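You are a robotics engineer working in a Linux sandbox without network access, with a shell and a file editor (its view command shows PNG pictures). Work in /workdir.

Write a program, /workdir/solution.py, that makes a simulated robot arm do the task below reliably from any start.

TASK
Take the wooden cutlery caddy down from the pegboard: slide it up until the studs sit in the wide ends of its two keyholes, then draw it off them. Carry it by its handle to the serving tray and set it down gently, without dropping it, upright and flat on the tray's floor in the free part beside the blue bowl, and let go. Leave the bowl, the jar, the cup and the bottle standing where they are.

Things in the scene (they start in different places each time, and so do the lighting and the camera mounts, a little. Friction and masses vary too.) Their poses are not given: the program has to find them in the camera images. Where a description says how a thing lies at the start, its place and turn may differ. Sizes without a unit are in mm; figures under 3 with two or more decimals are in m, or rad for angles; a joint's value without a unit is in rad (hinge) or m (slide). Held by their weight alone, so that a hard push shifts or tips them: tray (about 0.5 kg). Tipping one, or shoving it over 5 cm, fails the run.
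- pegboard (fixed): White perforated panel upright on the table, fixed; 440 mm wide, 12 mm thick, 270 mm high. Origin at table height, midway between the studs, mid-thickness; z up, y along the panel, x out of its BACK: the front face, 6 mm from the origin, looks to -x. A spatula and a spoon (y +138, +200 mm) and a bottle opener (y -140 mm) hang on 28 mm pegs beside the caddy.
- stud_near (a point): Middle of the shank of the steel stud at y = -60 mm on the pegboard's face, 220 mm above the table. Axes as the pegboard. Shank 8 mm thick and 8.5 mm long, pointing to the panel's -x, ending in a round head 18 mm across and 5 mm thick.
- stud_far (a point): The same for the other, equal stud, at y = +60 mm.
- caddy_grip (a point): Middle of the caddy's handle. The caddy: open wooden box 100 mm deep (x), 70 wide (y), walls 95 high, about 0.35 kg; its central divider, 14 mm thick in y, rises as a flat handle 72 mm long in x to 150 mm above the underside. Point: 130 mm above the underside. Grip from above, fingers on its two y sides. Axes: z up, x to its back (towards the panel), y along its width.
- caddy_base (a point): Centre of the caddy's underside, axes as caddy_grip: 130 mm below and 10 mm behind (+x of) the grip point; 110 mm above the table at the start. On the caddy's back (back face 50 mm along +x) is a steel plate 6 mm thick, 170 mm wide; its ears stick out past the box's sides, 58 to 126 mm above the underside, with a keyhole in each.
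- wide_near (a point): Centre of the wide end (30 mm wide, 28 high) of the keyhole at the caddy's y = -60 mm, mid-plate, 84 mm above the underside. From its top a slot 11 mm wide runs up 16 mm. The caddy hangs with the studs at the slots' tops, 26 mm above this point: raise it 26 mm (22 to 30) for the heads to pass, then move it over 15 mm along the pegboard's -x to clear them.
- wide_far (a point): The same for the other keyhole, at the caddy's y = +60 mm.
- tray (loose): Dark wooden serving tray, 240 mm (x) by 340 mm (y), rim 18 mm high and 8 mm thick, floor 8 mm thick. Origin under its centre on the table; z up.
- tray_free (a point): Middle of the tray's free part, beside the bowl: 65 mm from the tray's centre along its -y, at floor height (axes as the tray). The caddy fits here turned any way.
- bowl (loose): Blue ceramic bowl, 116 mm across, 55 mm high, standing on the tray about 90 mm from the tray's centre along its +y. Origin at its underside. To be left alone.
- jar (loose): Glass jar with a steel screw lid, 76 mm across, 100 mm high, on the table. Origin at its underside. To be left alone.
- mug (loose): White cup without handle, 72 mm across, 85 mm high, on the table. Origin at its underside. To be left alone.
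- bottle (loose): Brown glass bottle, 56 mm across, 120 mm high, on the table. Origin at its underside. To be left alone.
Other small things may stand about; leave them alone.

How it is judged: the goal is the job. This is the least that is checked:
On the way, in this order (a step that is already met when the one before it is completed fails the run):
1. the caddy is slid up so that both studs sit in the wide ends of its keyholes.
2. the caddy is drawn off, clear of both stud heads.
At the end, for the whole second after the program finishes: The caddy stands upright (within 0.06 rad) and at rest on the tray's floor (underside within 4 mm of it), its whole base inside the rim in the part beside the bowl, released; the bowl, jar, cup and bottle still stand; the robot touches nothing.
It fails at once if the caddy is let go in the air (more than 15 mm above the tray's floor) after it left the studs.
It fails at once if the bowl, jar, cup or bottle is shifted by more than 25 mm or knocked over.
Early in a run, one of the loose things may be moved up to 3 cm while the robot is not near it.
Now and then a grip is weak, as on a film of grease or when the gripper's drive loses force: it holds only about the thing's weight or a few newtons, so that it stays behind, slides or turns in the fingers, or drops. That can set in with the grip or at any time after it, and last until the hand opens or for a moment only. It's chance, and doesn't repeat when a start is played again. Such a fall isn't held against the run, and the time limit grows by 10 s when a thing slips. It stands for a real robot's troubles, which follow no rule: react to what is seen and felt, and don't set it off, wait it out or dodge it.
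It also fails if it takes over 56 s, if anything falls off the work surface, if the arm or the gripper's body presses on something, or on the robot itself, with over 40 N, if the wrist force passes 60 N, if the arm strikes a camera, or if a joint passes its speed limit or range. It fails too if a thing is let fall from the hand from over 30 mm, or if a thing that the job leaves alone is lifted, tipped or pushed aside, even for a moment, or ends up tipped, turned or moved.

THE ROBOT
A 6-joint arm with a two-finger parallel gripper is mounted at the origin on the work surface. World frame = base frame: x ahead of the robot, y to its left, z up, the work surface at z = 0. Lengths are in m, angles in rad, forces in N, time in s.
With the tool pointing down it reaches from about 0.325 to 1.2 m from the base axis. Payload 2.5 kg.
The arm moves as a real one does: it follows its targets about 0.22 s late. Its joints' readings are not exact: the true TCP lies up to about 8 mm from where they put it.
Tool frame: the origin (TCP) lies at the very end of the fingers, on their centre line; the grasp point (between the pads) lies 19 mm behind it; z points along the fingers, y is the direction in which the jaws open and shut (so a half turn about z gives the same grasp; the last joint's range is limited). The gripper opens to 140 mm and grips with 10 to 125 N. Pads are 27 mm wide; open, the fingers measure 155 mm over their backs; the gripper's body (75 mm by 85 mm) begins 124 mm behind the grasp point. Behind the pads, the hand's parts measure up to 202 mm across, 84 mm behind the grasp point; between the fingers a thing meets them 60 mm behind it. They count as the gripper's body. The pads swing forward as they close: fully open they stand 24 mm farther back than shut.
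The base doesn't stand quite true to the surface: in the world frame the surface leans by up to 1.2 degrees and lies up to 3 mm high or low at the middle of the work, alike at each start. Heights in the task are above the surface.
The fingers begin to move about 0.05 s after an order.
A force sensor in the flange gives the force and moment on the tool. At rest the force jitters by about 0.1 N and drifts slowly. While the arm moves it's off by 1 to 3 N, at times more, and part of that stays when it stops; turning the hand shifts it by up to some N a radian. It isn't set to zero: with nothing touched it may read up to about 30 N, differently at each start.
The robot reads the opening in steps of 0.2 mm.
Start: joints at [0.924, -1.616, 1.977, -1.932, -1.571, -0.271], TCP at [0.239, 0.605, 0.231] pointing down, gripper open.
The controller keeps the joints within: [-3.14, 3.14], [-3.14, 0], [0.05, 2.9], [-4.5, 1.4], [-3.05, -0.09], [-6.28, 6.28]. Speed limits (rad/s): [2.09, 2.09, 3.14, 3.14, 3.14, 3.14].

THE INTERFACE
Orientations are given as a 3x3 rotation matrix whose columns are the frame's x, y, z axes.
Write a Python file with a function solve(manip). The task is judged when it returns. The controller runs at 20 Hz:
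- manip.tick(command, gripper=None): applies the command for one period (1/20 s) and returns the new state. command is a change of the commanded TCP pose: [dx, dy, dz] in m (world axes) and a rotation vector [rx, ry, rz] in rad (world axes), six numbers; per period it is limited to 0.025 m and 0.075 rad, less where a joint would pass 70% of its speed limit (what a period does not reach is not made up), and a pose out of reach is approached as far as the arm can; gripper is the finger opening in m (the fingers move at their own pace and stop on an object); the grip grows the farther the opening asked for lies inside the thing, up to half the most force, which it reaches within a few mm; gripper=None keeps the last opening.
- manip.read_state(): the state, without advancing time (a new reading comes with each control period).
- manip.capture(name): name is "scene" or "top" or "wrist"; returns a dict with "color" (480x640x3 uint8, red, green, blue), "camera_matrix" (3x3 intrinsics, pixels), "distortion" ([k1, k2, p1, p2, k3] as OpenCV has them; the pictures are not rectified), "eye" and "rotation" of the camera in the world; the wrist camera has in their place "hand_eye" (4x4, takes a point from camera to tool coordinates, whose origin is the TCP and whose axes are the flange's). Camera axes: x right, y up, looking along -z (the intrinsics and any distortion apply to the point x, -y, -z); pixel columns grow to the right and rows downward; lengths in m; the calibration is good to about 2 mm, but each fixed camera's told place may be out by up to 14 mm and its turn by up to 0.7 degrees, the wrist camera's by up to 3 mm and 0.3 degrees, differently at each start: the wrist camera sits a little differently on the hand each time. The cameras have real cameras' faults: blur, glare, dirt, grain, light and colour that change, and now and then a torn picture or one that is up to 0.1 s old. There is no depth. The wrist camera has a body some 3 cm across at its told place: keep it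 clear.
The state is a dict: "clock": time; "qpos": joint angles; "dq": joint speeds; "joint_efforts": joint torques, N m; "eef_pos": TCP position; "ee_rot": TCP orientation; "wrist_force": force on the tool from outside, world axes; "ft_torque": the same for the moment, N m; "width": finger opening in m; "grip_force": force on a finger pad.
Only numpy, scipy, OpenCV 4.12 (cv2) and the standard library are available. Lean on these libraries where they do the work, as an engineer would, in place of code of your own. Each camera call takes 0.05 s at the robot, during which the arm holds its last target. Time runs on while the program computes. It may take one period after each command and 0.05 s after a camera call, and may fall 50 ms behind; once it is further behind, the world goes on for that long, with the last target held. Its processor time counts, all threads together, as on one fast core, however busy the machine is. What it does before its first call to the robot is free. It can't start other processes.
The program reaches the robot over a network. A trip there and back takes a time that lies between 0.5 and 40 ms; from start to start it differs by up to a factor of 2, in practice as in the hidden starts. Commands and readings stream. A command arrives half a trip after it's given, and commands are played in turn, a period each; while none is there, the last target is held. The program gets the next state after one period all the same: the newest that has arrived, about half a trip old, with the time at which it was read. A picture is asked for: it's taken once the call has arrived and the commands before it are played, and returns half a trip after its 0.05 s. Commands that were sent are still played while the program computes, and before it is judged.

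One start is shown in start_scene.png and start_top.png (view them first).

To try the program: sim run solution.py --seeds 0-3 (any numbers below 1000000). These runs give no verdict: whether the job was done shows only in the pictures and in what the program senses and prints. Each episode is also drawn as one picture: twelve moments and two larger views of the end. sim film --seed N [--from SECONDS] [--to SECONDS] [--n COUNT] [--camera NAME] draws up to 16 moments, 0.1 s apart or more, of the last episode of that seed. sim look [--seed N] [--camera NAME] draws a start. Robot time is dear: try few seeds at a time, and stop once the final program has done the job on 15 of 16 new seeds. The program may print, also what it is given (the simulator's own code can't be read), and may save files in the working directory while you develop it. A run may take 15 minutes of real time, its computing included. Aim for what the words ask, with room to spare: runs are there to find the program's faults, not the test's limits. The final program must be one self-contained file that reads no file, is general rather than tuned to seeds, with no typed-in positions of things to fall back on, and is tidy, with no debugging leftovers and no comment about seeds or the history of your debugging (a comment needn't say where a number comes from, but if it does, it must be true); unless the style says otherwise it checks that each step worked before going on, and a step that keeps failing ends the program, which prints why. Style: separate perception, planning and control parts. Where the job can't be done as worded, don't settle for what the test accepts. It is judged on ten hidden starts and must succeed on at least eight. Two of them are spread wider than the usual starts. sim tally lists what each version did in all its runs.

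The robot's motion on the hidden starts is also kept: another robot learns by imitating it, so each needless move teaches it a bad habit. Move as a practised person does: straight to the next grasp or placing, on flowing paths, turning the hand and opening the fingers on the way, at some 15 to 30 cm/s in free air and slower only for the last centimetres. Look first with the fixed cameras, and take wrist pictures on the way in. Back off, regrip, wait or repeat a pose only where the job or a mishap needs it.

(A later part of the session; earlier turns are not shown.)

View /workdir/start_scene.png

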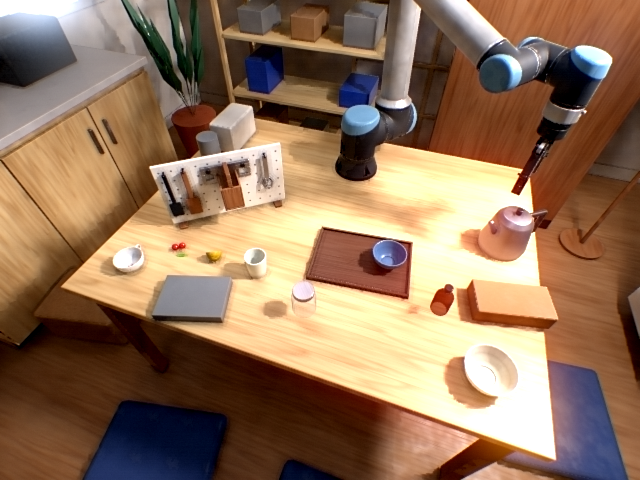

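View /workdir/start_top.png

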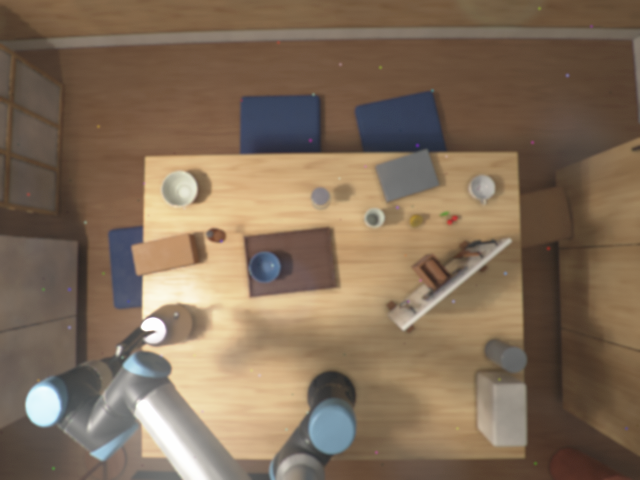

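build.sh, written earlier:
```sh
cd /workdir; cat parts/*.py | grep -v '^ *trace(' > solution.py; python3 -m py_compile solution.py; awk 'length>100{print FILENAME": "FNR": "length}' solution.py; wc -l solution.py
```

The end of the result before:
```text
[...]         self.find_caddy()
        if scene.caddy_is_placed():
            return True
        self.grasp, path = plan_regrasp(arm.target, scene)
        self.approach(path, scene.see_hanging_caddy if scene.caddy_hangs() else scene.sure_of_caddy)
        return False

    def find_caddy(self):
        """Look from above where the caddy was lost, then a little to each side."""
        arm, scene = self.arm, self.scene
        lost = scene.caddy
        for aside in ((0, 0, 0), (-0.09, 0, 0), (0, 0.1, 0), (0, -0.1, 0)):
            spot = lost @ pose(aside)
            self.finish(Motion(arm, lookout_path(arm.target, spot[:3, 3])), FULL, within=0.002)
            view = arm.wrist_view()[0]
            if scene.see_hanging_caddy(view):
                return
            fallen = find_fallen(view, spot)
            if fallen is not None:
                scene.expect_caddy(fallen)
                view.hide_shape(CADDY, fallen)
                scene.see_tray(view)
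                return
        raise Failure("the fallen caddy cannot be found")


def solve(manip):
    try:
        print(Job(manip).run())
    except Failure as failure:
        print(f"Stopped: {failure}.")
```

```bash
cd /workdir && cat build.sh && bash build.sh; cat -n solution.py | sed -n 1,620p
```

```bash
cd /workdir && cat -n solution.py | sed -n 620,1210p | head -c 29000
```

```text
cd /workdir; cat parts/*.py | grep -v '^ *trace(' > solution.py; python3 -m py_compile solution.py; awk 'length>100{print FILENAME": "FNR": "length}' solution.py; wc -l solution.py
solution.py: 264: 101
solution.py: 451: 102
solution.py: 571: 103
solution.py: 887: 101
solution.py: 1001: 101
solution.py: 1037: 103
solution.py: 1162: 102
1199 solution.py
     1	"""Take the cutlery caddy off the pegboard and stand it on the serving tray.
     2	
     3	Perception  finds the things by fitting their outlines to the camera pictures.
     4	Planning    turns the poses found into tool poses and paths.
     5	Control     follows the paths, watches force and pictures, and runs the job.
     6	
     7	Poses are 4x4 matrices; lengths are in m, except where a shape is listed in mm.
     8	"""
     9	import itertools
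    10	from collections import namedtuple
    11	
    12	import cv2
    13	import numpy as np
    14	from scipy import ndimage
    15	from scipy.interpolate import BSpline
    16	from scipy.spatial.transform import Rotation
    17	
    18	cv2.setNumThreads(1)
    19	
    20	MM = 1e-3
    21	DEG = np.pi / 180
    22	UP = np.array([0.0, 0.0, 1.0])
    23	
    24	
    25	class Failure(Exception):
    26	    """The job cannot go on; the message says why."""
    27	
    28	
    29	class Mishap(Exception):
    30	    """A step went wrong in a way that another try may mend."""
    31	
    32	
    33	def pose(position=(0, 0, 0), turn=(0, 0, 0)):
    34	    """Pose from a position and a rotation vector."""
    35	    T = np.eye(4)
    36	    T[:3, :3] = cv2.Rodrigues(np.array(turn, float))[0]
    37	    T[:3, 3] = position
    38	    return T
    39	
    40	
    41	def inverse(T):
    42	    return np.linalg.inv(T)
    43	
    44	
    45	def apply(T, points):
    46	    return np.asarray(points) @ T[:3, :3].T + T[:3, 3]
    47	
    48	
    49	def rotvec(R):
    50	    return Rotation.from_matrix(R[:3, :3]).as_rotvec()
    51	
    52	
    53	def difference(A, B):
    54	    """Shift and turn (six numbers, in A's axes) that take pose A to pose B."""
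    55	    D = inverse(A) @ B
    56	    return np.r_[D[:3, 3], rotvec(D)]
    57	
    58	
    59	def moved(T, change):
    60	    return T @ pose(change[:3], change[3:])
    61	
    62	
    63	def shifted(T, offset):
    64	    """Pose T shifted by an offset in world axes."""
    65	    return pose(offset) @ T
    66	
    67	
    68	def tilt(T):
    69	    return np.arccos(np.clip(T[2, 2], -1, 1))
    70	
    71	
    72	def corners(low, high):
    73	    return np.array(list(itertools.product(*zip(low, high))))
    74	
    75	
    76	def unit(vector):
    77	    return vector / (np.linalg.norm(vector) + 1e-9)
    78	
    79	
    80	# ======================================================================================
    81	# Perception
    82	# ======================================================================================
    83	
    84	# Tones: weights on red, green and blue by which a thing's inside exceeds its outside.
    85	WHITE, DARK, BLUE, ANY = (0, 0.5, 0.5), (-0.4, -0.6, 0), (-0.1, 0.5, 0.4), (0, 0, 0)
    86	DARK_WOOD = (-0.4, -1.0, 1.0)  # answers little to a shadow on the table
    87	INSET = 0.2 * MM  # an edge is not hidden by the box it lies on
    88	
    89	
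    90	class Shape:
    91	    """Points along a thing's edges, and the boxes that can hide them. Built in mm."""
    92	
    93	    def __init__(self):
    94	        self.rows = np.zeros((0, 6, 3))  # point, tangent, inward, two face normals, tone
    95	        self.boxes = []
    96	
    97	    def edge(self, a, b, inward, tone, spacing, faces=((0, 0, 0), (0, 0, 0))):
    98	        a, b = np.array(a, float), np.array(b, float)
    99	        length = np.linalg.norm(b - a)
   100	        count = max(1, round(length / spacing))
   101	        rows = [[(a + (b - a) * (i + 0.5) / count) * MM, (b - a) / length, inward, *faces, tone]
   102	                for i in range(count)]
   103	        self.rows = np.concatenate([self.rows, rows])
   104	        return self
   105	
   106	    def box(self, low, high, tone, spacings, creases=False):
   107	        """A solid box; without creases, only the edges of its silhouette count."""
   108	        ends, axes = np.array([low, high], float), np.eye(3)
   109	        self.boxes.append(ends * MM)
   110	        for along, i, j in itertools.product(range(3), (0, 1), (0, 1)):
   111	            u, v = (along + 1) % 3, (along + 2) % 3
   112	            line = ends.copy()
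   113	            line[:, u], line[:, v] = ends[i, u], ends[j, v]
   114	            faces = (axes[u] * (2 * i - 1), axes[v] * (2 * j - 1))
   115	            self.edge(*line, -sum(faces), tone, spacings[along], np.multiply(faces, not creases))
   116	        return self
   117	
   118	    def add(self, other, T):
   119	        rows = other.rows.copy()
   120	        rows[:, :5] = rows[:, :5] @ T[:3, :3].T
   121	        rows[:, 0] += T[:3, 3]
   122	        self.rows = np.concatenate([self.rows, rows])
   123	        self.boxes += [apply(T, box) for box in other.boxes]
   124	        return self
   125	
   126	    def only(self, selection):
   127	        """The same shape with only some of its edge points."""
   128	        part = Shape().add(self, np.eye(4))
   129	        part.rows = part.rows[selection]
   130	        return part
   131	
   132	    def visible(self, eye):
   133	        """The rows that can be seen from a point given in the shape's frame."""
   134	        ray = eye - self.rows[:, 0]
   135	        facing = np.einsum("nkj,nj->nk", self.rows[:, 3:5], ray) > 0
   136	        keep = (facing[:, 0] != facing[:, 1]) | ~self.rows[:, 3].any(axis=1)
   137	        rows, ray = self.rows[keep], ray[keep] + 1e-9
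   138	        for low, high in self.boxes:
   139	            t = np.stack([low + INSET - rows[:, 0], high - INSET - rows[:, 0]]) / ray
   140	            clear = t.min(0).max(1).clip(0) > t.max(0).min(1)
   141	            rows, ray = rows[clear], ray[clear]
   142	        return rows
   143	
   144	
   145	def caddy_shape():
   146	    shape = Shape().box((-50, -35, 0), (50, 35, 95), ANY, (5, 5, 14))
   147	    shape.box((-46, -7.3, 8), (26, 7.3, 150), ANY, (6, 5, 5))
   148	    # Creases across the front, which count where both their faces are seen.
   149	    shape.edge((-50, -35, 95), (-50, 35, 95), (1, 0, -1), ANY, 6, ((-1, 0, 0), (0, 0, -1)))
   150	    shape.edge((-45.5, -6, 149.5), (-45.5, 6, 149.5), (1, 0, -1), ANY, 3, ((-1, 0, 0), (0, 0, -1)))
   151	    shape.box((44, -85, 58), (50, 85, 126), ANY, (12, 12, 14))
   152	    for side in (-1, 1):  # the walls' tops are lighter than the inside
   153	        shape.edge((-44, 11 * side, 95), (-44, 28 * side, 95), (1, 0, 0), DARK, 4)
   154	        shape.edge((-42, 29 * side, 95), (20, 29 * side, 95), (0, -side, 0), DARK, 6)
   155	    return shape
   156	
   157	
   158	def loose_caddy_shape():
   159	    """The caddy as seen from any side: with the box's creases, the rim and the keyholes."""
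   160	    shape = Shape().box((-50, -35, 0), (50, 35, 95), ANY, (7, 7, 7), creases=True)
   161	    shape.box((-46, -7.3, 8), (26, 7.3, 150), ANY, (7, 7, 7))
   162	    shape.box((44, -85, 58), (50, 85, 126), ANY, (6, 7, 7))
   163	    for side in (-1, 1):
   164	        shape.edge((-44, 8 * side, 95), (-44, 29 * side, 95), (1, 0, 0), DARK, 7)
   165	        shape.edge((-44, 29 * side, 95), (44, 29 * side, 95), (0, -side, 0), DARK, 7)
   166	        for x in (44, 50):
   167	            hole = [(x, y * side, z) for y, z in ((45, 98), (45, 70), (75, 70), (75, 98))]
   168	            for a, b in zip(hole, hole[1:]):
   169	                shape.edge(a, b, np.subtract((x, 60 * side, 84), a), ANY, 9)
   170	    x, y, z = shape.rows[:, 0].T / MM
   171	    return shape.only(~((x > 49) & (np.abs(y) < 35.1) & (57 < z) & (z < 96)))  # the back is flat
   172	
   173	
   174	def bowl_shape():
   175	    """The lip of the bowl, whose rounded edge shows a little inside its full radius."""
   176	    shape = Shape()
   177	    ring = [np.array([np.cos(a), np.sin(a), 0]) for a in np.linspace(0, 2 * np.pi, 73)]
   178	    for a, b in zip(ring, ring[1:]):
   179	        shape.edge(57.4 * a + 55 * UP, 57.4 * b + 55 * UP, -a - b, BLUE, 20)
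   180	    return shape
   181	
   182	
   183	def pad_setback(width):
   184	    """How far behind the TCP the fingertips are; they swing on links 100 mm long."""
   185	    return 0.1 * (1 - np.sqrt(1 - (5 * width - 0.05) ** 2))
   186	
   187	
   188	def pads_shape(width):
   189	    """The tips of the two finger pads in the tool frame."""
   190	    shape, y, z = Shape(), width / 2 / MM, -pad_setback(width) / MM - 2.5
   191	    for side in (-1, 1):
   192	        shape.edge((-12, side * y, z), (12, side * y, z), (0, side, 0), DARK, 2)
   193	        shape.edge((13.5, side * (y + 1), z), (13.5, side * (y + 6), z), (-1, 0, 0), DARK, 1)
   194	    return shape
   195	
   196	
   197	def finger_hulls(width):
   198	    """Corner points of convex parts that cover the fingers, in the tool frame."""
   199	    y, z = width / 2 / MM, -pad_setback(width) / MM
   200	    pad = [(15, y - 1, z), (15, y + 9, z), (15, y - 1, z - 68), (15, y + 17, z - 60)]
   201	    links = [(16, y - 1, z - 62), (15, y + 34, z - 66), (21, 6, -165), (15, 64, -160),
   202	             (15, y + 36, z - 110)]
   203	    return [np.array([(sx * x, sy * v, w) for x, v, w in part for sx in (-1, 1)]) * MM
   204	            for part in (pad, links) for sy in (-1, 1)]
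   205	
   206	
   207	# The caddy's base in the pegboard's frame: it leans forward as far as the stud heads let it.
   208	HANGING = pose((-0.0562, 0, 0.109), (0, -1.1 * DEG, 0))
   209	CADDY = caddy_shape()
   210	CADDY_TOP = CADDY.only(CADDY.rows[:, 0, 2] > 0.094)
   211	LOOSE_CADDY = loose_caddy_shape()
   212	CADDY_CORNERS = np.vstack([corners(*box) for box in CADDY.boxes])
   213	PANEL = Shape().box((-6, -205.5, 10), (6, 235.5, 270), WHITE, (6, 7, 12))
   214	HUNG_PANEL = Shape().add(PANEL, np.eye(4)).add(CADDY, HANGING)
   215	SPARSE_PANEL = HUNG_PANEL.only(slice(None, None, 2))
   216	TRAY = Shape().box((-120, -170, 0), (120, 170, 18), DARK_WOOD, (8, 8, 18))
   217	BOWL = bowl_shape()
   218	
   219	
   220	class View:
   221	    """One picture and the camera that took it (x right, y down, z ahead)."""
   222	
   223	    def __init__(self, shot, camera):
   224	        self.matrix, self.distortion = shot["camera_matrix"], shot["distortion"]
   225	        self.camera = camera @ np.diag([1.0, -1, -1, 1])
   226	        self.image = cv2.GaussianBlur(shot["color"].astype(np.float32), (0, 0), 1.0)
   227	        self.hidden = np.ones(self.image.shape[:2], np.uint8)
   228	        self.hidden[4:-4, 4:-4] = 0
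   229	        self.size = np.array(self.hidden.shape[::-1])
   230	
   231	    def project(self, points):
   232	        local = apply(inverse(self.camera), points)
   233	        xy = local[..., :2] / np.maximum(local[..., 2:], 0.02)
   234	        r2 = np.minimum((xy * xy).sum(-1, keepdims=True), 2.0)
   235	        k1, k2, _, _, k3 = self.distortion
   236	        xy = xy * (1 + r2 * (k1 + r2 * (k2 + r2 * k3)))
   237	        return xy * np.diag(self.matrix)[:2] + self.matrix[:2, 2]
   238	
   239	    def shift_to(self, point, pixels):
   240	        """The level shift that moves a point by the given pixels in the picture."""
   241	        spots = self.project(point + 0.01 * np.array([(0, 0, 0), (1, 0, 0), (0, 1, 0)]))
   242	        return np.r_[np.linalg.solve((spots[1:] - spots[0]).T / 0.01, pixels), 0]
   243	
   244	    def hide(self, points):
   245	        hull = cv2.convexHull(self.project(points).clip(-5000, 5000).astype(np.int32))
   246	        cv2.fillConvexPoly(self.hidden, hull, 1)
   247	
   248	    def hide_shape(self, shape, T):
   249	        for low, high in shape.boxes:
   250	            self.hide(apply(T, corners(low - 3 * MM, high + 3 * MM)))
   251	
   252	    def sample(self, layer, pixels, method=cv2.INTER_LINEAR):
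   253	        return cv2.remap(layer, pixels.astype(np.float32), None, method,
   254	                         borderMode=cv2.BORDER_REPLICATE)
   255	
   256	
   257	class Outline:
   258	    """The visible edge points of a shape at a pose, drawn into a view."""
   259	
   260	    def __init__(self, view, shape, T):
   261	        rows = shape.visible(apply(inverse(T), view.camera[:3, 3]))
   262	        # Each point, and a hair's breadth along its edge, inwards, and along x, y and z.
   263	        hair = 1e-4
   264	        nudges = np.concatenate([0 * rows[:, :1], rows[:, 1:3], np.eye(3) + 0 * rows[:, :1]], axis=1)
   265	        pixels = view.project(apply(T, rows[:, :1] + hair * nudges))
   266	        column, row = np.rint(pixels[:, 0]).astype(int).clip(0, view.size - 1).T
   267	        shown = view.hidden[row, column] == 0
   268	        rows, pixels = rows[shown], pixels[shown]
   269	        flow = (pixels[:, 1:] - pixels[:, :1]) / hair
   270	        self.pixels, self.tones, self.count = pixels[:, 0], rows[:, 5], len(rows)
   271	        self.along = flow[:, 0] / (np.linalg.norm(flow[:, 0], axis=1, keepdims=True) + 1e-9)
   272	        self.normal = self.along[:, ::-1] * (1, -1)
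   273	        self.normal *= np.sign((self.normal * flow[:, 1]).sum(1, keepdims=True))
   274	        slide = np.einsum("nkc,nc->nk", flow[:, 2:], self.normal)
   275	        self.jacobian = np.hstack([slide, np.cross(rows[:, 0], slide)])
   276	
   277	
   278	class EdgeScan(Outline):
   279	    """The strength of the picture's edges along an outline's normals."""
   280	
   281	    def __init__(self, view, shape, T, reach):
   282	        super().__init__(view, shape, T)
   283	        self.reach, normal, along, tone = reach, self.normal, self.along, self.tones
   284	        if not self.count:
   285	            return
   286	        line = self.pixels[:, None] + np.arange(-reach - 1, reach + 2)[:, None] * normal[:, None]
   287	        colour = sum(view.sample(view.image, line + k * along[:, None]) for k in (-2, 0, 2)) / 3
   288	        level = cv2.blur(colour, (15, 1))[:, 1:-1] + 25
   289	        step = (colour[:, 2:] - colour[:, :-2]) / level
   290	        signed = np.einsum("nkc,nc->nk", step, tone).clip(0)
   291	        self.strength = np.where(tone.any(1)[:, None], signed, np.sqrt((step * step).mean(2)))
   292	        self.strength *= view.sample(view.hidden, line[:, 1:-1], cv2.INTER_NEAREST) == 0
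   293	
   294	    def cells(self, changes):
   295	        """Where each change of pose puts each outline point: in pixels, and as a flat index."""
   296	        offsets = np.float32(changes).reshape(-1, 6) @ np.float32(self.jacobian).T
   297	        offsets = offsets.reshape(*changes.shape[:-1], -1)
   298	        columns = (offsets + self.reach + 0.5).clip(0, 2 * self.reach).astype(int)
   299	        return offsets, columns + np.arange(self.count) * (2 * self.reach + 1)
   300	
   301	    def promising(self, changes, number):
< truncated lines 311-365 >
..."""
   357	    T, prior = guess, np.diag(np.maximum(sigma, 1e-6) ** -2.0)
   358	    stay = (np.zeros((1, 6)), 10)
   359	    stages = [(search, 3.0) for search in searches or [stay]] + [(stay, 2.0)]
   360	    for (changes, reach), window in stages:
   361	        scan = EdgeScan(view, shape, T, reach)
   362	        if scan.count < 12:
   363	            return Fit(guess, 0.0, 0)
   364	        starts = np.vstack([scan.promising(changes, 60), np.zeros(6)])
   365	        change, support = scan.refine(starts, prior, difference(guess, T), window)
   366	        T = moved(T, change)
   367	    return Fit(T, support, scan.count)
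   368	
   369	
   370	def pegboard_contrasts():
   371	    """(tone, a, b): point a of the pegboard, in mm, has more of the tone than point b."""
   372	    face = -6
   373	    border = [((face, y, 256), (6, y, 300)) for y in np.linspace(-175, 205, 7)]
   374	    border += [((face, y, 32), (face - 20, y, 0)) for y in (-130, -90, 90, 130)]
   375	    for z in (32, 100, 180, 256):
   376	        border += [((face, -186, z), (face, -228, z)), ((face, 224, z), (face, 258, z))]
   377	    things = [((face, 95, z), (-20, y, z)) for y in (138, 200) for z in (60, 100)]
   378	    for side in (-1, 1):
   379	        for x in (-90, -62, -34):
   380	            things += [((face, 105 * side, z), (x, 20 * side, 205)) for z in (100, 256)]
   381	        things += [((face, 20 * side, 256), (-106, 20 * side, z)) for z in (130, 180)]
   382	    return ([((-1.5, 0, 2), a, b) for a, b in border]
   383	            + [((-0.5, 0, 1.5), a, b) for a, b in things])
   384	
   385	
   386	def tray_contrasts():
   387	    pairs = []
   388	    for side in (-1, 1):
   389	        pairs += [((102 * side, y, 8), (140 * side, y, 8)) for y in np.linspace(-145, 145, 6)]
   390	        pairs += [((x, 152 * side, 8), (x, 190 * side, 8)) for x in np.linspace(-95, 95, 5)]
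   391	    bowl = [((-1, 0, 1), (x, y, 50), (x, -y, 8)) for x in (-20, 20) for y in (70, 110)]
   392	    return [((-1, 0, 0), a, b) for a, b in pairs] + bowl
   393	
   394	
   395	class TableSearch:
   396	    """Tries every place and turn on the table in reach for a thing with given contrasts."""
   397	
   398	    STEP, BORDER = 0.0125, 26
   399	    XS, YS = np.arange(0.1, 1.05, STEP), np.arange(-0.85, 0.85, STEP)
   400	    YAWS = np.arange(0, 360, 5) * DEG
   401	
   402	    def __init__(self, views):
   403	        self.views = views
   404	        self.logs = [cv2.log(cv2.GaussianBlur(v.image, (0, 0), 1.2) + 12) for v in views]
   405	        xs, ys = (a[0] + self.STEP * np.arange(-self.BORDER, len(a) + self.BORDER)
   406	                  for a in (self.XS, self.YS))
   407	        self.floor = np.stack(np.meshgrid(xs, ys, [0.0], indexing="ij"), axis=-1)[:, :, 0]
   408	
   409	    def scores(self, view, log, contrasts):
   410	        layers = {}
   411	
   412	        def windows(tone, point):
   413	            if (tone, point[2]) not in layers:
   414	                plan = view.sample(log, view.project(self.floor + point[2] * MM * UP))
   415	                layers[tone, point[2]] = plan @ np.float32(tone) * 4
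   416	            cells = complex(*point[:2]) * MM / self.STEP * np.exp(1j * self.YAWS)
   417	            starts = np.rint([cells.real, cells.imag]).astype(int).T + self.BORDER
   418	            layer = layers[tone, point[2]]
   419	            return [layer[i:i + len(self.XS), j:j + len(self.YS)] for i, j in starts]
   420	
   421	        total = np.zeros((len(self.YAWS), len(self.XS), len(self.YS)), np.float32)
   422	        for tone, a, b in contrasts:
   423	            for score, more, less in zip(total, windows(tone, a), windows(tone, b)):
   424	                score += (more - less).clip(-1, 1)
   425	        return total / len(contrasts)
   426	
   427	    def find(self, contrasts):
   428	        """Best pose and its score (at most 1); the cameras may disagree by two cells."""
   429	        total = 0
   430	        for view, log in zip(self.views, self.logs):
   431	            scores = self.scores(view, log, contrasts)
   432	            total += np.stack([cv2.dilate(s, np.ones((3, 3))) for s in scores]) + 0.2 * scores
   433	        k, i, j = np.unravel_index(total.argmax(), total.shape)
   434	        found = pose((self.XS[i], self.YS[j], 0), self.YAWS[k] * UP)
   435	        return found, total[k, i, j] / (1.2 * len(self.views))
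   436	
   437	
   438	def doubt(x, y, z, roll, pitch, yaw):
   439	    """Six coordinates given in mm and degrees."""
   440	    return np.array([x * MM, y * MM, z * MM, roll * DEG, pitch * DEG, yaw * DEG])
   441	
   442	
   443	def median_pose(poses):
   444	    return moved(poses[-1], np.median([difference(poses[-1], T) for T in poses], axis=0))
   445	
   446	
   447	FLOOR = 0.008  # height of the tray's floor
   448	CENTRE = np.array([0.005, 0, 0.06])  # the caddy's middle
   449	# Directions of the caddy that can point up at rest: standing; on an ear, a side, back or front.
   450	STANDING = [(0, 0, 1)]
   451	TIPPED = [(0, 0.76, 0.65), (0, -0.76, 0.65), (0.47, 0.88, 0), (0.47, -0.88, 0), (-1, 0, 0), (1, 0, 0)]
   452	HANDLE = pose((0, 0, 0.130))  # the point on the handle about which a loose caddy swings
   453	WIDE_SEARCH = grid(doubt(55, 55, 0, 0, 0, 9), doubt(5, 5, 1, 1, 1, 2.2)), 70
   454	ALONG_SEARCH = grid(doubt(12, 45, 24, 0, 0, 0), doubt(3, 2.5, 8, 1, 1, 1)), 80
   455	NEAR_SEARCH = grid(doubt(12, 12, 16, 0, 1, 0), doubt(3, 3, 8, 1, 1, 1)), 32
   456	BOWL_SEARCH = grid(doubt(54, 54, 0, 0, 0, 0), doubt(3, 3, 1, 1, 1, 1)), 80
   457	PADS_SEARCH = grid(doubt(6, 6, 0, 0, 0, 0), doubt(1, 1, 1, 1, 1, 1)), 16
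   458	SLIP_SEARCH = grid(doubt(12, 0, 30, 0, 6, 0), doubt(2, 1, 5, 1, 2, 1), HANDLE[:3, 3]), 45
   459	TURN_SEARCH = grid(doubt(4, 4, 4, 7, 7, 7), doubt(4, 4, 4, 3.5, 3.5, 3.5), CENTRE), 24
   460	SHIFT_SEARCH = grid(doubt(24, 24, 24, 0, 0, 0), doubt(4, 4, 4, 1, 1, 1)), 40
   461	TUMBLE_SEARCHES = TURN_SEARCH, SHIFT_SEARCH, TURN_SEARCH
   462	
   463	
   464	
   465	def see_in_hand(view, tool, held):
   466	    """The caddy's pose in the tool frame, or None; it can only slide or swing in the jaws."""
   467	    sigma = doubt(10, 1.5, 10, 0.3, 4, 0.3)
   468	    best = fit_shape(view, CADDY_TOP, tool @ held, sigma)
   469	    score = best.support + 0.06  # a slip has to show clearly
   470	    for swing in np.array([0, 12, -12, 24, -24]) * DEG:
   471	        guess = tool @ held @ HANDLE @ pose(turn=(0, swing, 0)) @ inverse(HANDLE)
   472	        fit = fit_shape(view, CADDY_TOP, guess, sigma, SLIP_SEARCH)
   473	        if fit.count > 35 and fit.support > score:
   474	            best, score = fit, fit.support
   475	        if best.support > 0.6:
   476	            break
   477	    if best.support < 0.5:
   478	        return None
   479	    fine = fit_shape(view, CADDY, best.pose, sigma).pose
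   480	    return inverse(tool) @ fine
   481	
   482	
   483	def turning(a, b):
   484	    """The least rotation that takes direction a to direction b."""
   485	    axis = np.cross(a, b)
   486	    return pose(turn=unit(axis) * np.arctan2(np.linalg.norm(axis), np.dot(a, b)))
   487	
   488	
   489	def resting_poses(dropped, ups):
   490	    """Poses the caddy may have come to rest in, with one of the given directions of its own up."""
   491	    heading = np.arctan2(dropped[1, 0], dropped[0, 0])
   492	    leans = [(0, 0, 0), (0.24, 0, 0), (-0.24, 0, 0), (0, 0.24, 0), (0, -0.24, 0)]
   493	    for up, lean, yaw in itertools.product(ups, leans, np.arange(-48, 49, 12) * DEG):
   494	        T = pose(turn=(heading + yaw) * UP) @ pose(turn=lean) @ turning(up, UP)
   495	        middle, lowest = apply(T, CENTRE), apply(T, CADDY_CORNERS)[:, 2].min()
   496	        for offset in corners((-0.05, -0.05), (0.05, 0.05)):
   497	            yield shifted(T, (*(dropped[:2, 3] + offset - middle[:2]), FLOOR / 2 - lowest))
   498	
   499	
   500	def edge_maps(view):
   501	    """Half-size pictures of how strong an edge lies near each pixel, for 8 edge normals."""
   502	    level = cv2.blur(view.image, (15, 15)) + 25
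   503	    dx, dy = (cv2.Sobel(view.image, -1, i, 1 - i, scale=0.25) / level for i in (1, 0))
   504	    xx, xy, yy = (cv2.blur((a * b).mean(2), (3, 3)) for a, b in ((dx, dx), (dx, dy), (dy, dy)))
   505	    maps = []
   506	    for angle in np.arange(8) * np.pi / 4:
   507	        r = np.sqrt(((xx - yy) * np.cos(angle) + 2 * xy * np.sin(angle) - 0.6 * (xx + yy)).clip(0))
   508	        r = (r * r / (r * r + 0.04 ** 2) * (view.hidden == 0)).astype(np.float32)
   509	        maps.append(cv2.GaussianBlur(cv2.dilate(r, np.ones((5, 5))), (0, 0), 2)[::2, ::2])
   510	    return np.array(maps)
   511	
   512	
   513	def find_fallen(view, dropped):
   514	    """Search a picture for the caddy, which left the hand at a known pose."""
   515	    span, sparse, best = 30, LOOSE_CADDY.only(slice(None, None, 2)), Fit(None, 0.0, 0)
   516	    windows = np.lib.stride_tricks.sliding_window_view(
   517	        np.pad(edge_maps(view), ((0, 0), (span, span), (span, span))),
   518	        (2 * span + 1, 2 * span + 1), axis=(1, 2))
   519	    for ups in (STANDING, TIPPED):
   520	        candidates = []
   521	        for T in resting_poses(dropped, ups):
   522	            outline = Outline(view, sparse, T)
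   523	            if outline.count > 35:
   524	                bins = np.rint(np.arctan2(*outline.normal.T[::-1]) * 8 / np.pi).astype(int) % 8
   525	                column, row = (outline.pixels / 2).astype(int).T
   526	                scores = windows[bins, row, column].mean(0)
   527	                pixels = 2 * (np.array(np.unravel_index(scores.argmax(), scores.shape)) - span)
   528	                candidates.append((scores.max(), T, pixels[::-1]))
   529	        for _, T, pixels in sorted(candidates, key=lambda c: -c[0])[:12]:
   530	            T = shifted(T, view.shift_to(apply(T, CENTRE), pixels))
   531	            fit = fit_shape(view, LOOSE_CADDY, T, doubt(15, 15, 15, 10, 10, 10),
   532	                            *TUMBLE_SEARCHES)
   533	            # Edges that fall together in the picture count once.
   534	            patches = np.unique(Outline(view, LOOSE_CADDY, fit.pose).pixels // 9, axis=0)
   535	            score = fit.support * np.sqrt(len(patches) / 100)
   536	            resting = -0.012 < apply(fit.pose, CADDY_CORNERS)[:, 2].min() < 0.03
   537	            if resting and fit.count > 80 and score > best.support:
   538	                best = fit._replace(support=score)
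   539	        if best.support > 0.6:
   540	            break
   541	    return best.pose if best.support > 0.46 else None
   542	
   543	
   544	def agreeing(fits, latest):
   545	    """The latest pose, after those of the earlier ones that agree with it."""
   546	    return [T for T in fits if np.all(np.abs(difference(T @ HANDLE, latest @ HANDLE))
   547	                                      < doubt(6, 4, 12, 1.5, 1.5, 1.5))] + [latest]
   548	
   549	
   550	class Scene:
   551	    """What is known of the things' poses, kept up to date from pictures."""
   552	
   553	    def __init__(self):
   554	        self.board = self.tray = self.caddy = self.bowl = None
   555	        self.board_fits, self.tray_fits, self.caddy_fits, self.bowl_fits = [], [], [], []
   556	
   557	    def survey(self, views):
   558	        """Find the pegboard and the tray roughly, in the fixed cameras' pictures."""
   559	        search = TableSearch(views)
   560	        self.board, board_score = search.find(pegboard_contrasts())
   561	        self.tray, tray_score = search.find(tray_contrasts())
   562	        self.caddy = self.board @ HANGING
   563	        return min(board_score, tray_score) > 0.65
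   564	
   565	    def see_board(self, view):
   566	        """Follow the pegboard from its last pose, unless a fresh search explains more."""
   567	        sigma = doubt(30, 30, 10, 1.5, 1.5, 5)
   568	        level = pose((*self.board[:2, 3], 0), rotvec(self.board) * UP)
   569	        guesses = [self.board] if self.board_fits else []
   570	        if len(self.board_fits) < 3:
   571	            guesses.append(fit_shape(view, SPARSE_PANEL, level, sigma, WIDE_SEARCH, ALONG_SEARCH).pose)
   572	        fit = max((fit_shape(view, HUNG_PANEL, guess, sigma, NEAR_SEARCH) for guess in guesses),
   573	                  key=lambda fit: fit.support)
   574	        if fit.support > 0.36 and fit.count > 80:
   575	            self.board_fits = agreeing(self.board_fits, fit.pose)
   576	            self.board = median_pose(self.board_fits[-3:])
   577	            self.caddy = self.board @ HANGING
   578	        return len(self.board_fits) > 1
   579	
   580	    def see_caddy(self, view):
   581	        """Follow the caddy from where it is expected; False if it is not there."""
   582	        sigma = doubt(12, 12, 12, 5, 5, 5)
   583	        near = fit_shape(view, LOOSE_CADDY, self.caddy, sigma)
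   584	        far = fit_shape(view, LOOSE_CADDY, self.caddy, sigma, *TUMBLE_SEARCHES[1:])
   585	        fit = far if far.support > near.support + 0.05 else near
   586	        seen = fit.support > 0.4 and fit.count > 50
   587	        if seen:
   588	            self.caddy_fits = agreeing(self.caddy_fits, fit.pose)
   589	            self.caddy = median_pose(self.caddy_fits[-3:])
   590	        return seen
   591	
   592	    def sure_of_caddy(self, view):
   593	        return self.see_caddy(view) and len(self.caddy_fits) > 1
   594	
   595	    def see_hanging_caddy(self, view):
   596	        """Whether the caddy is still on the studs; if so, its pose is brought up to date."""
   597	        elsewhere = self.caddy
   598	        self.expect_caddy(self.board @ HANGING)
   599	        if not (self.see_caddy(view) and self.caddy_hangs()):
   600	            self.expect_caddy(elsewhere)
   601	            return False
   602	        if np.all(np.abs(self.off_hook(self.caddy)) < (0.004, 0.003, 0.007)):
   603	            self.caddy = self.board @ HANGING
   604	        return True
   605	
   606	    def see_tray(self, view):
   607	        """Follow the tray. Its height comes from the bowl's lip, which no shadow blurs."""
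   608	        guess = self.tray.copy()
   609	        guess[:3, :3] = self.level_axes(self.tray[:3, 0])
   610	        bowl = guess @ pose((0, 0.09, FLOOR)) if self.bowl is None else self.bowl
   611	        lip = fit_shape(view, BOWL, bowl, doubt(30, 30, 15, 0, 0, 0), BOWL_SEARCH, BOWL_SEARCH)
   612	        if lip.support > 0.75 and lip.count > 19:
   613	            self.bowl_fits.append(lip.pose)
   614	            self.bowl = median_pose(self.bowl_fits[-3:])
   615	            guess = guess @ pose((0, 0, apply(inverse(guess), self.bowl[:3, 3])[2] - FLOOR))
   616	        fit = fit_shape(view, TRAY, guess, doubt(30, 30, 0, 0, 0, 5), WIDE_SEARCH)
   617	        if fit.support > 0.4 and fit.count > 55:
   618	            self.tray_fits.append(fit.pose)
   619	        self.tray = guess
   620	        if self.tray_fits:
```

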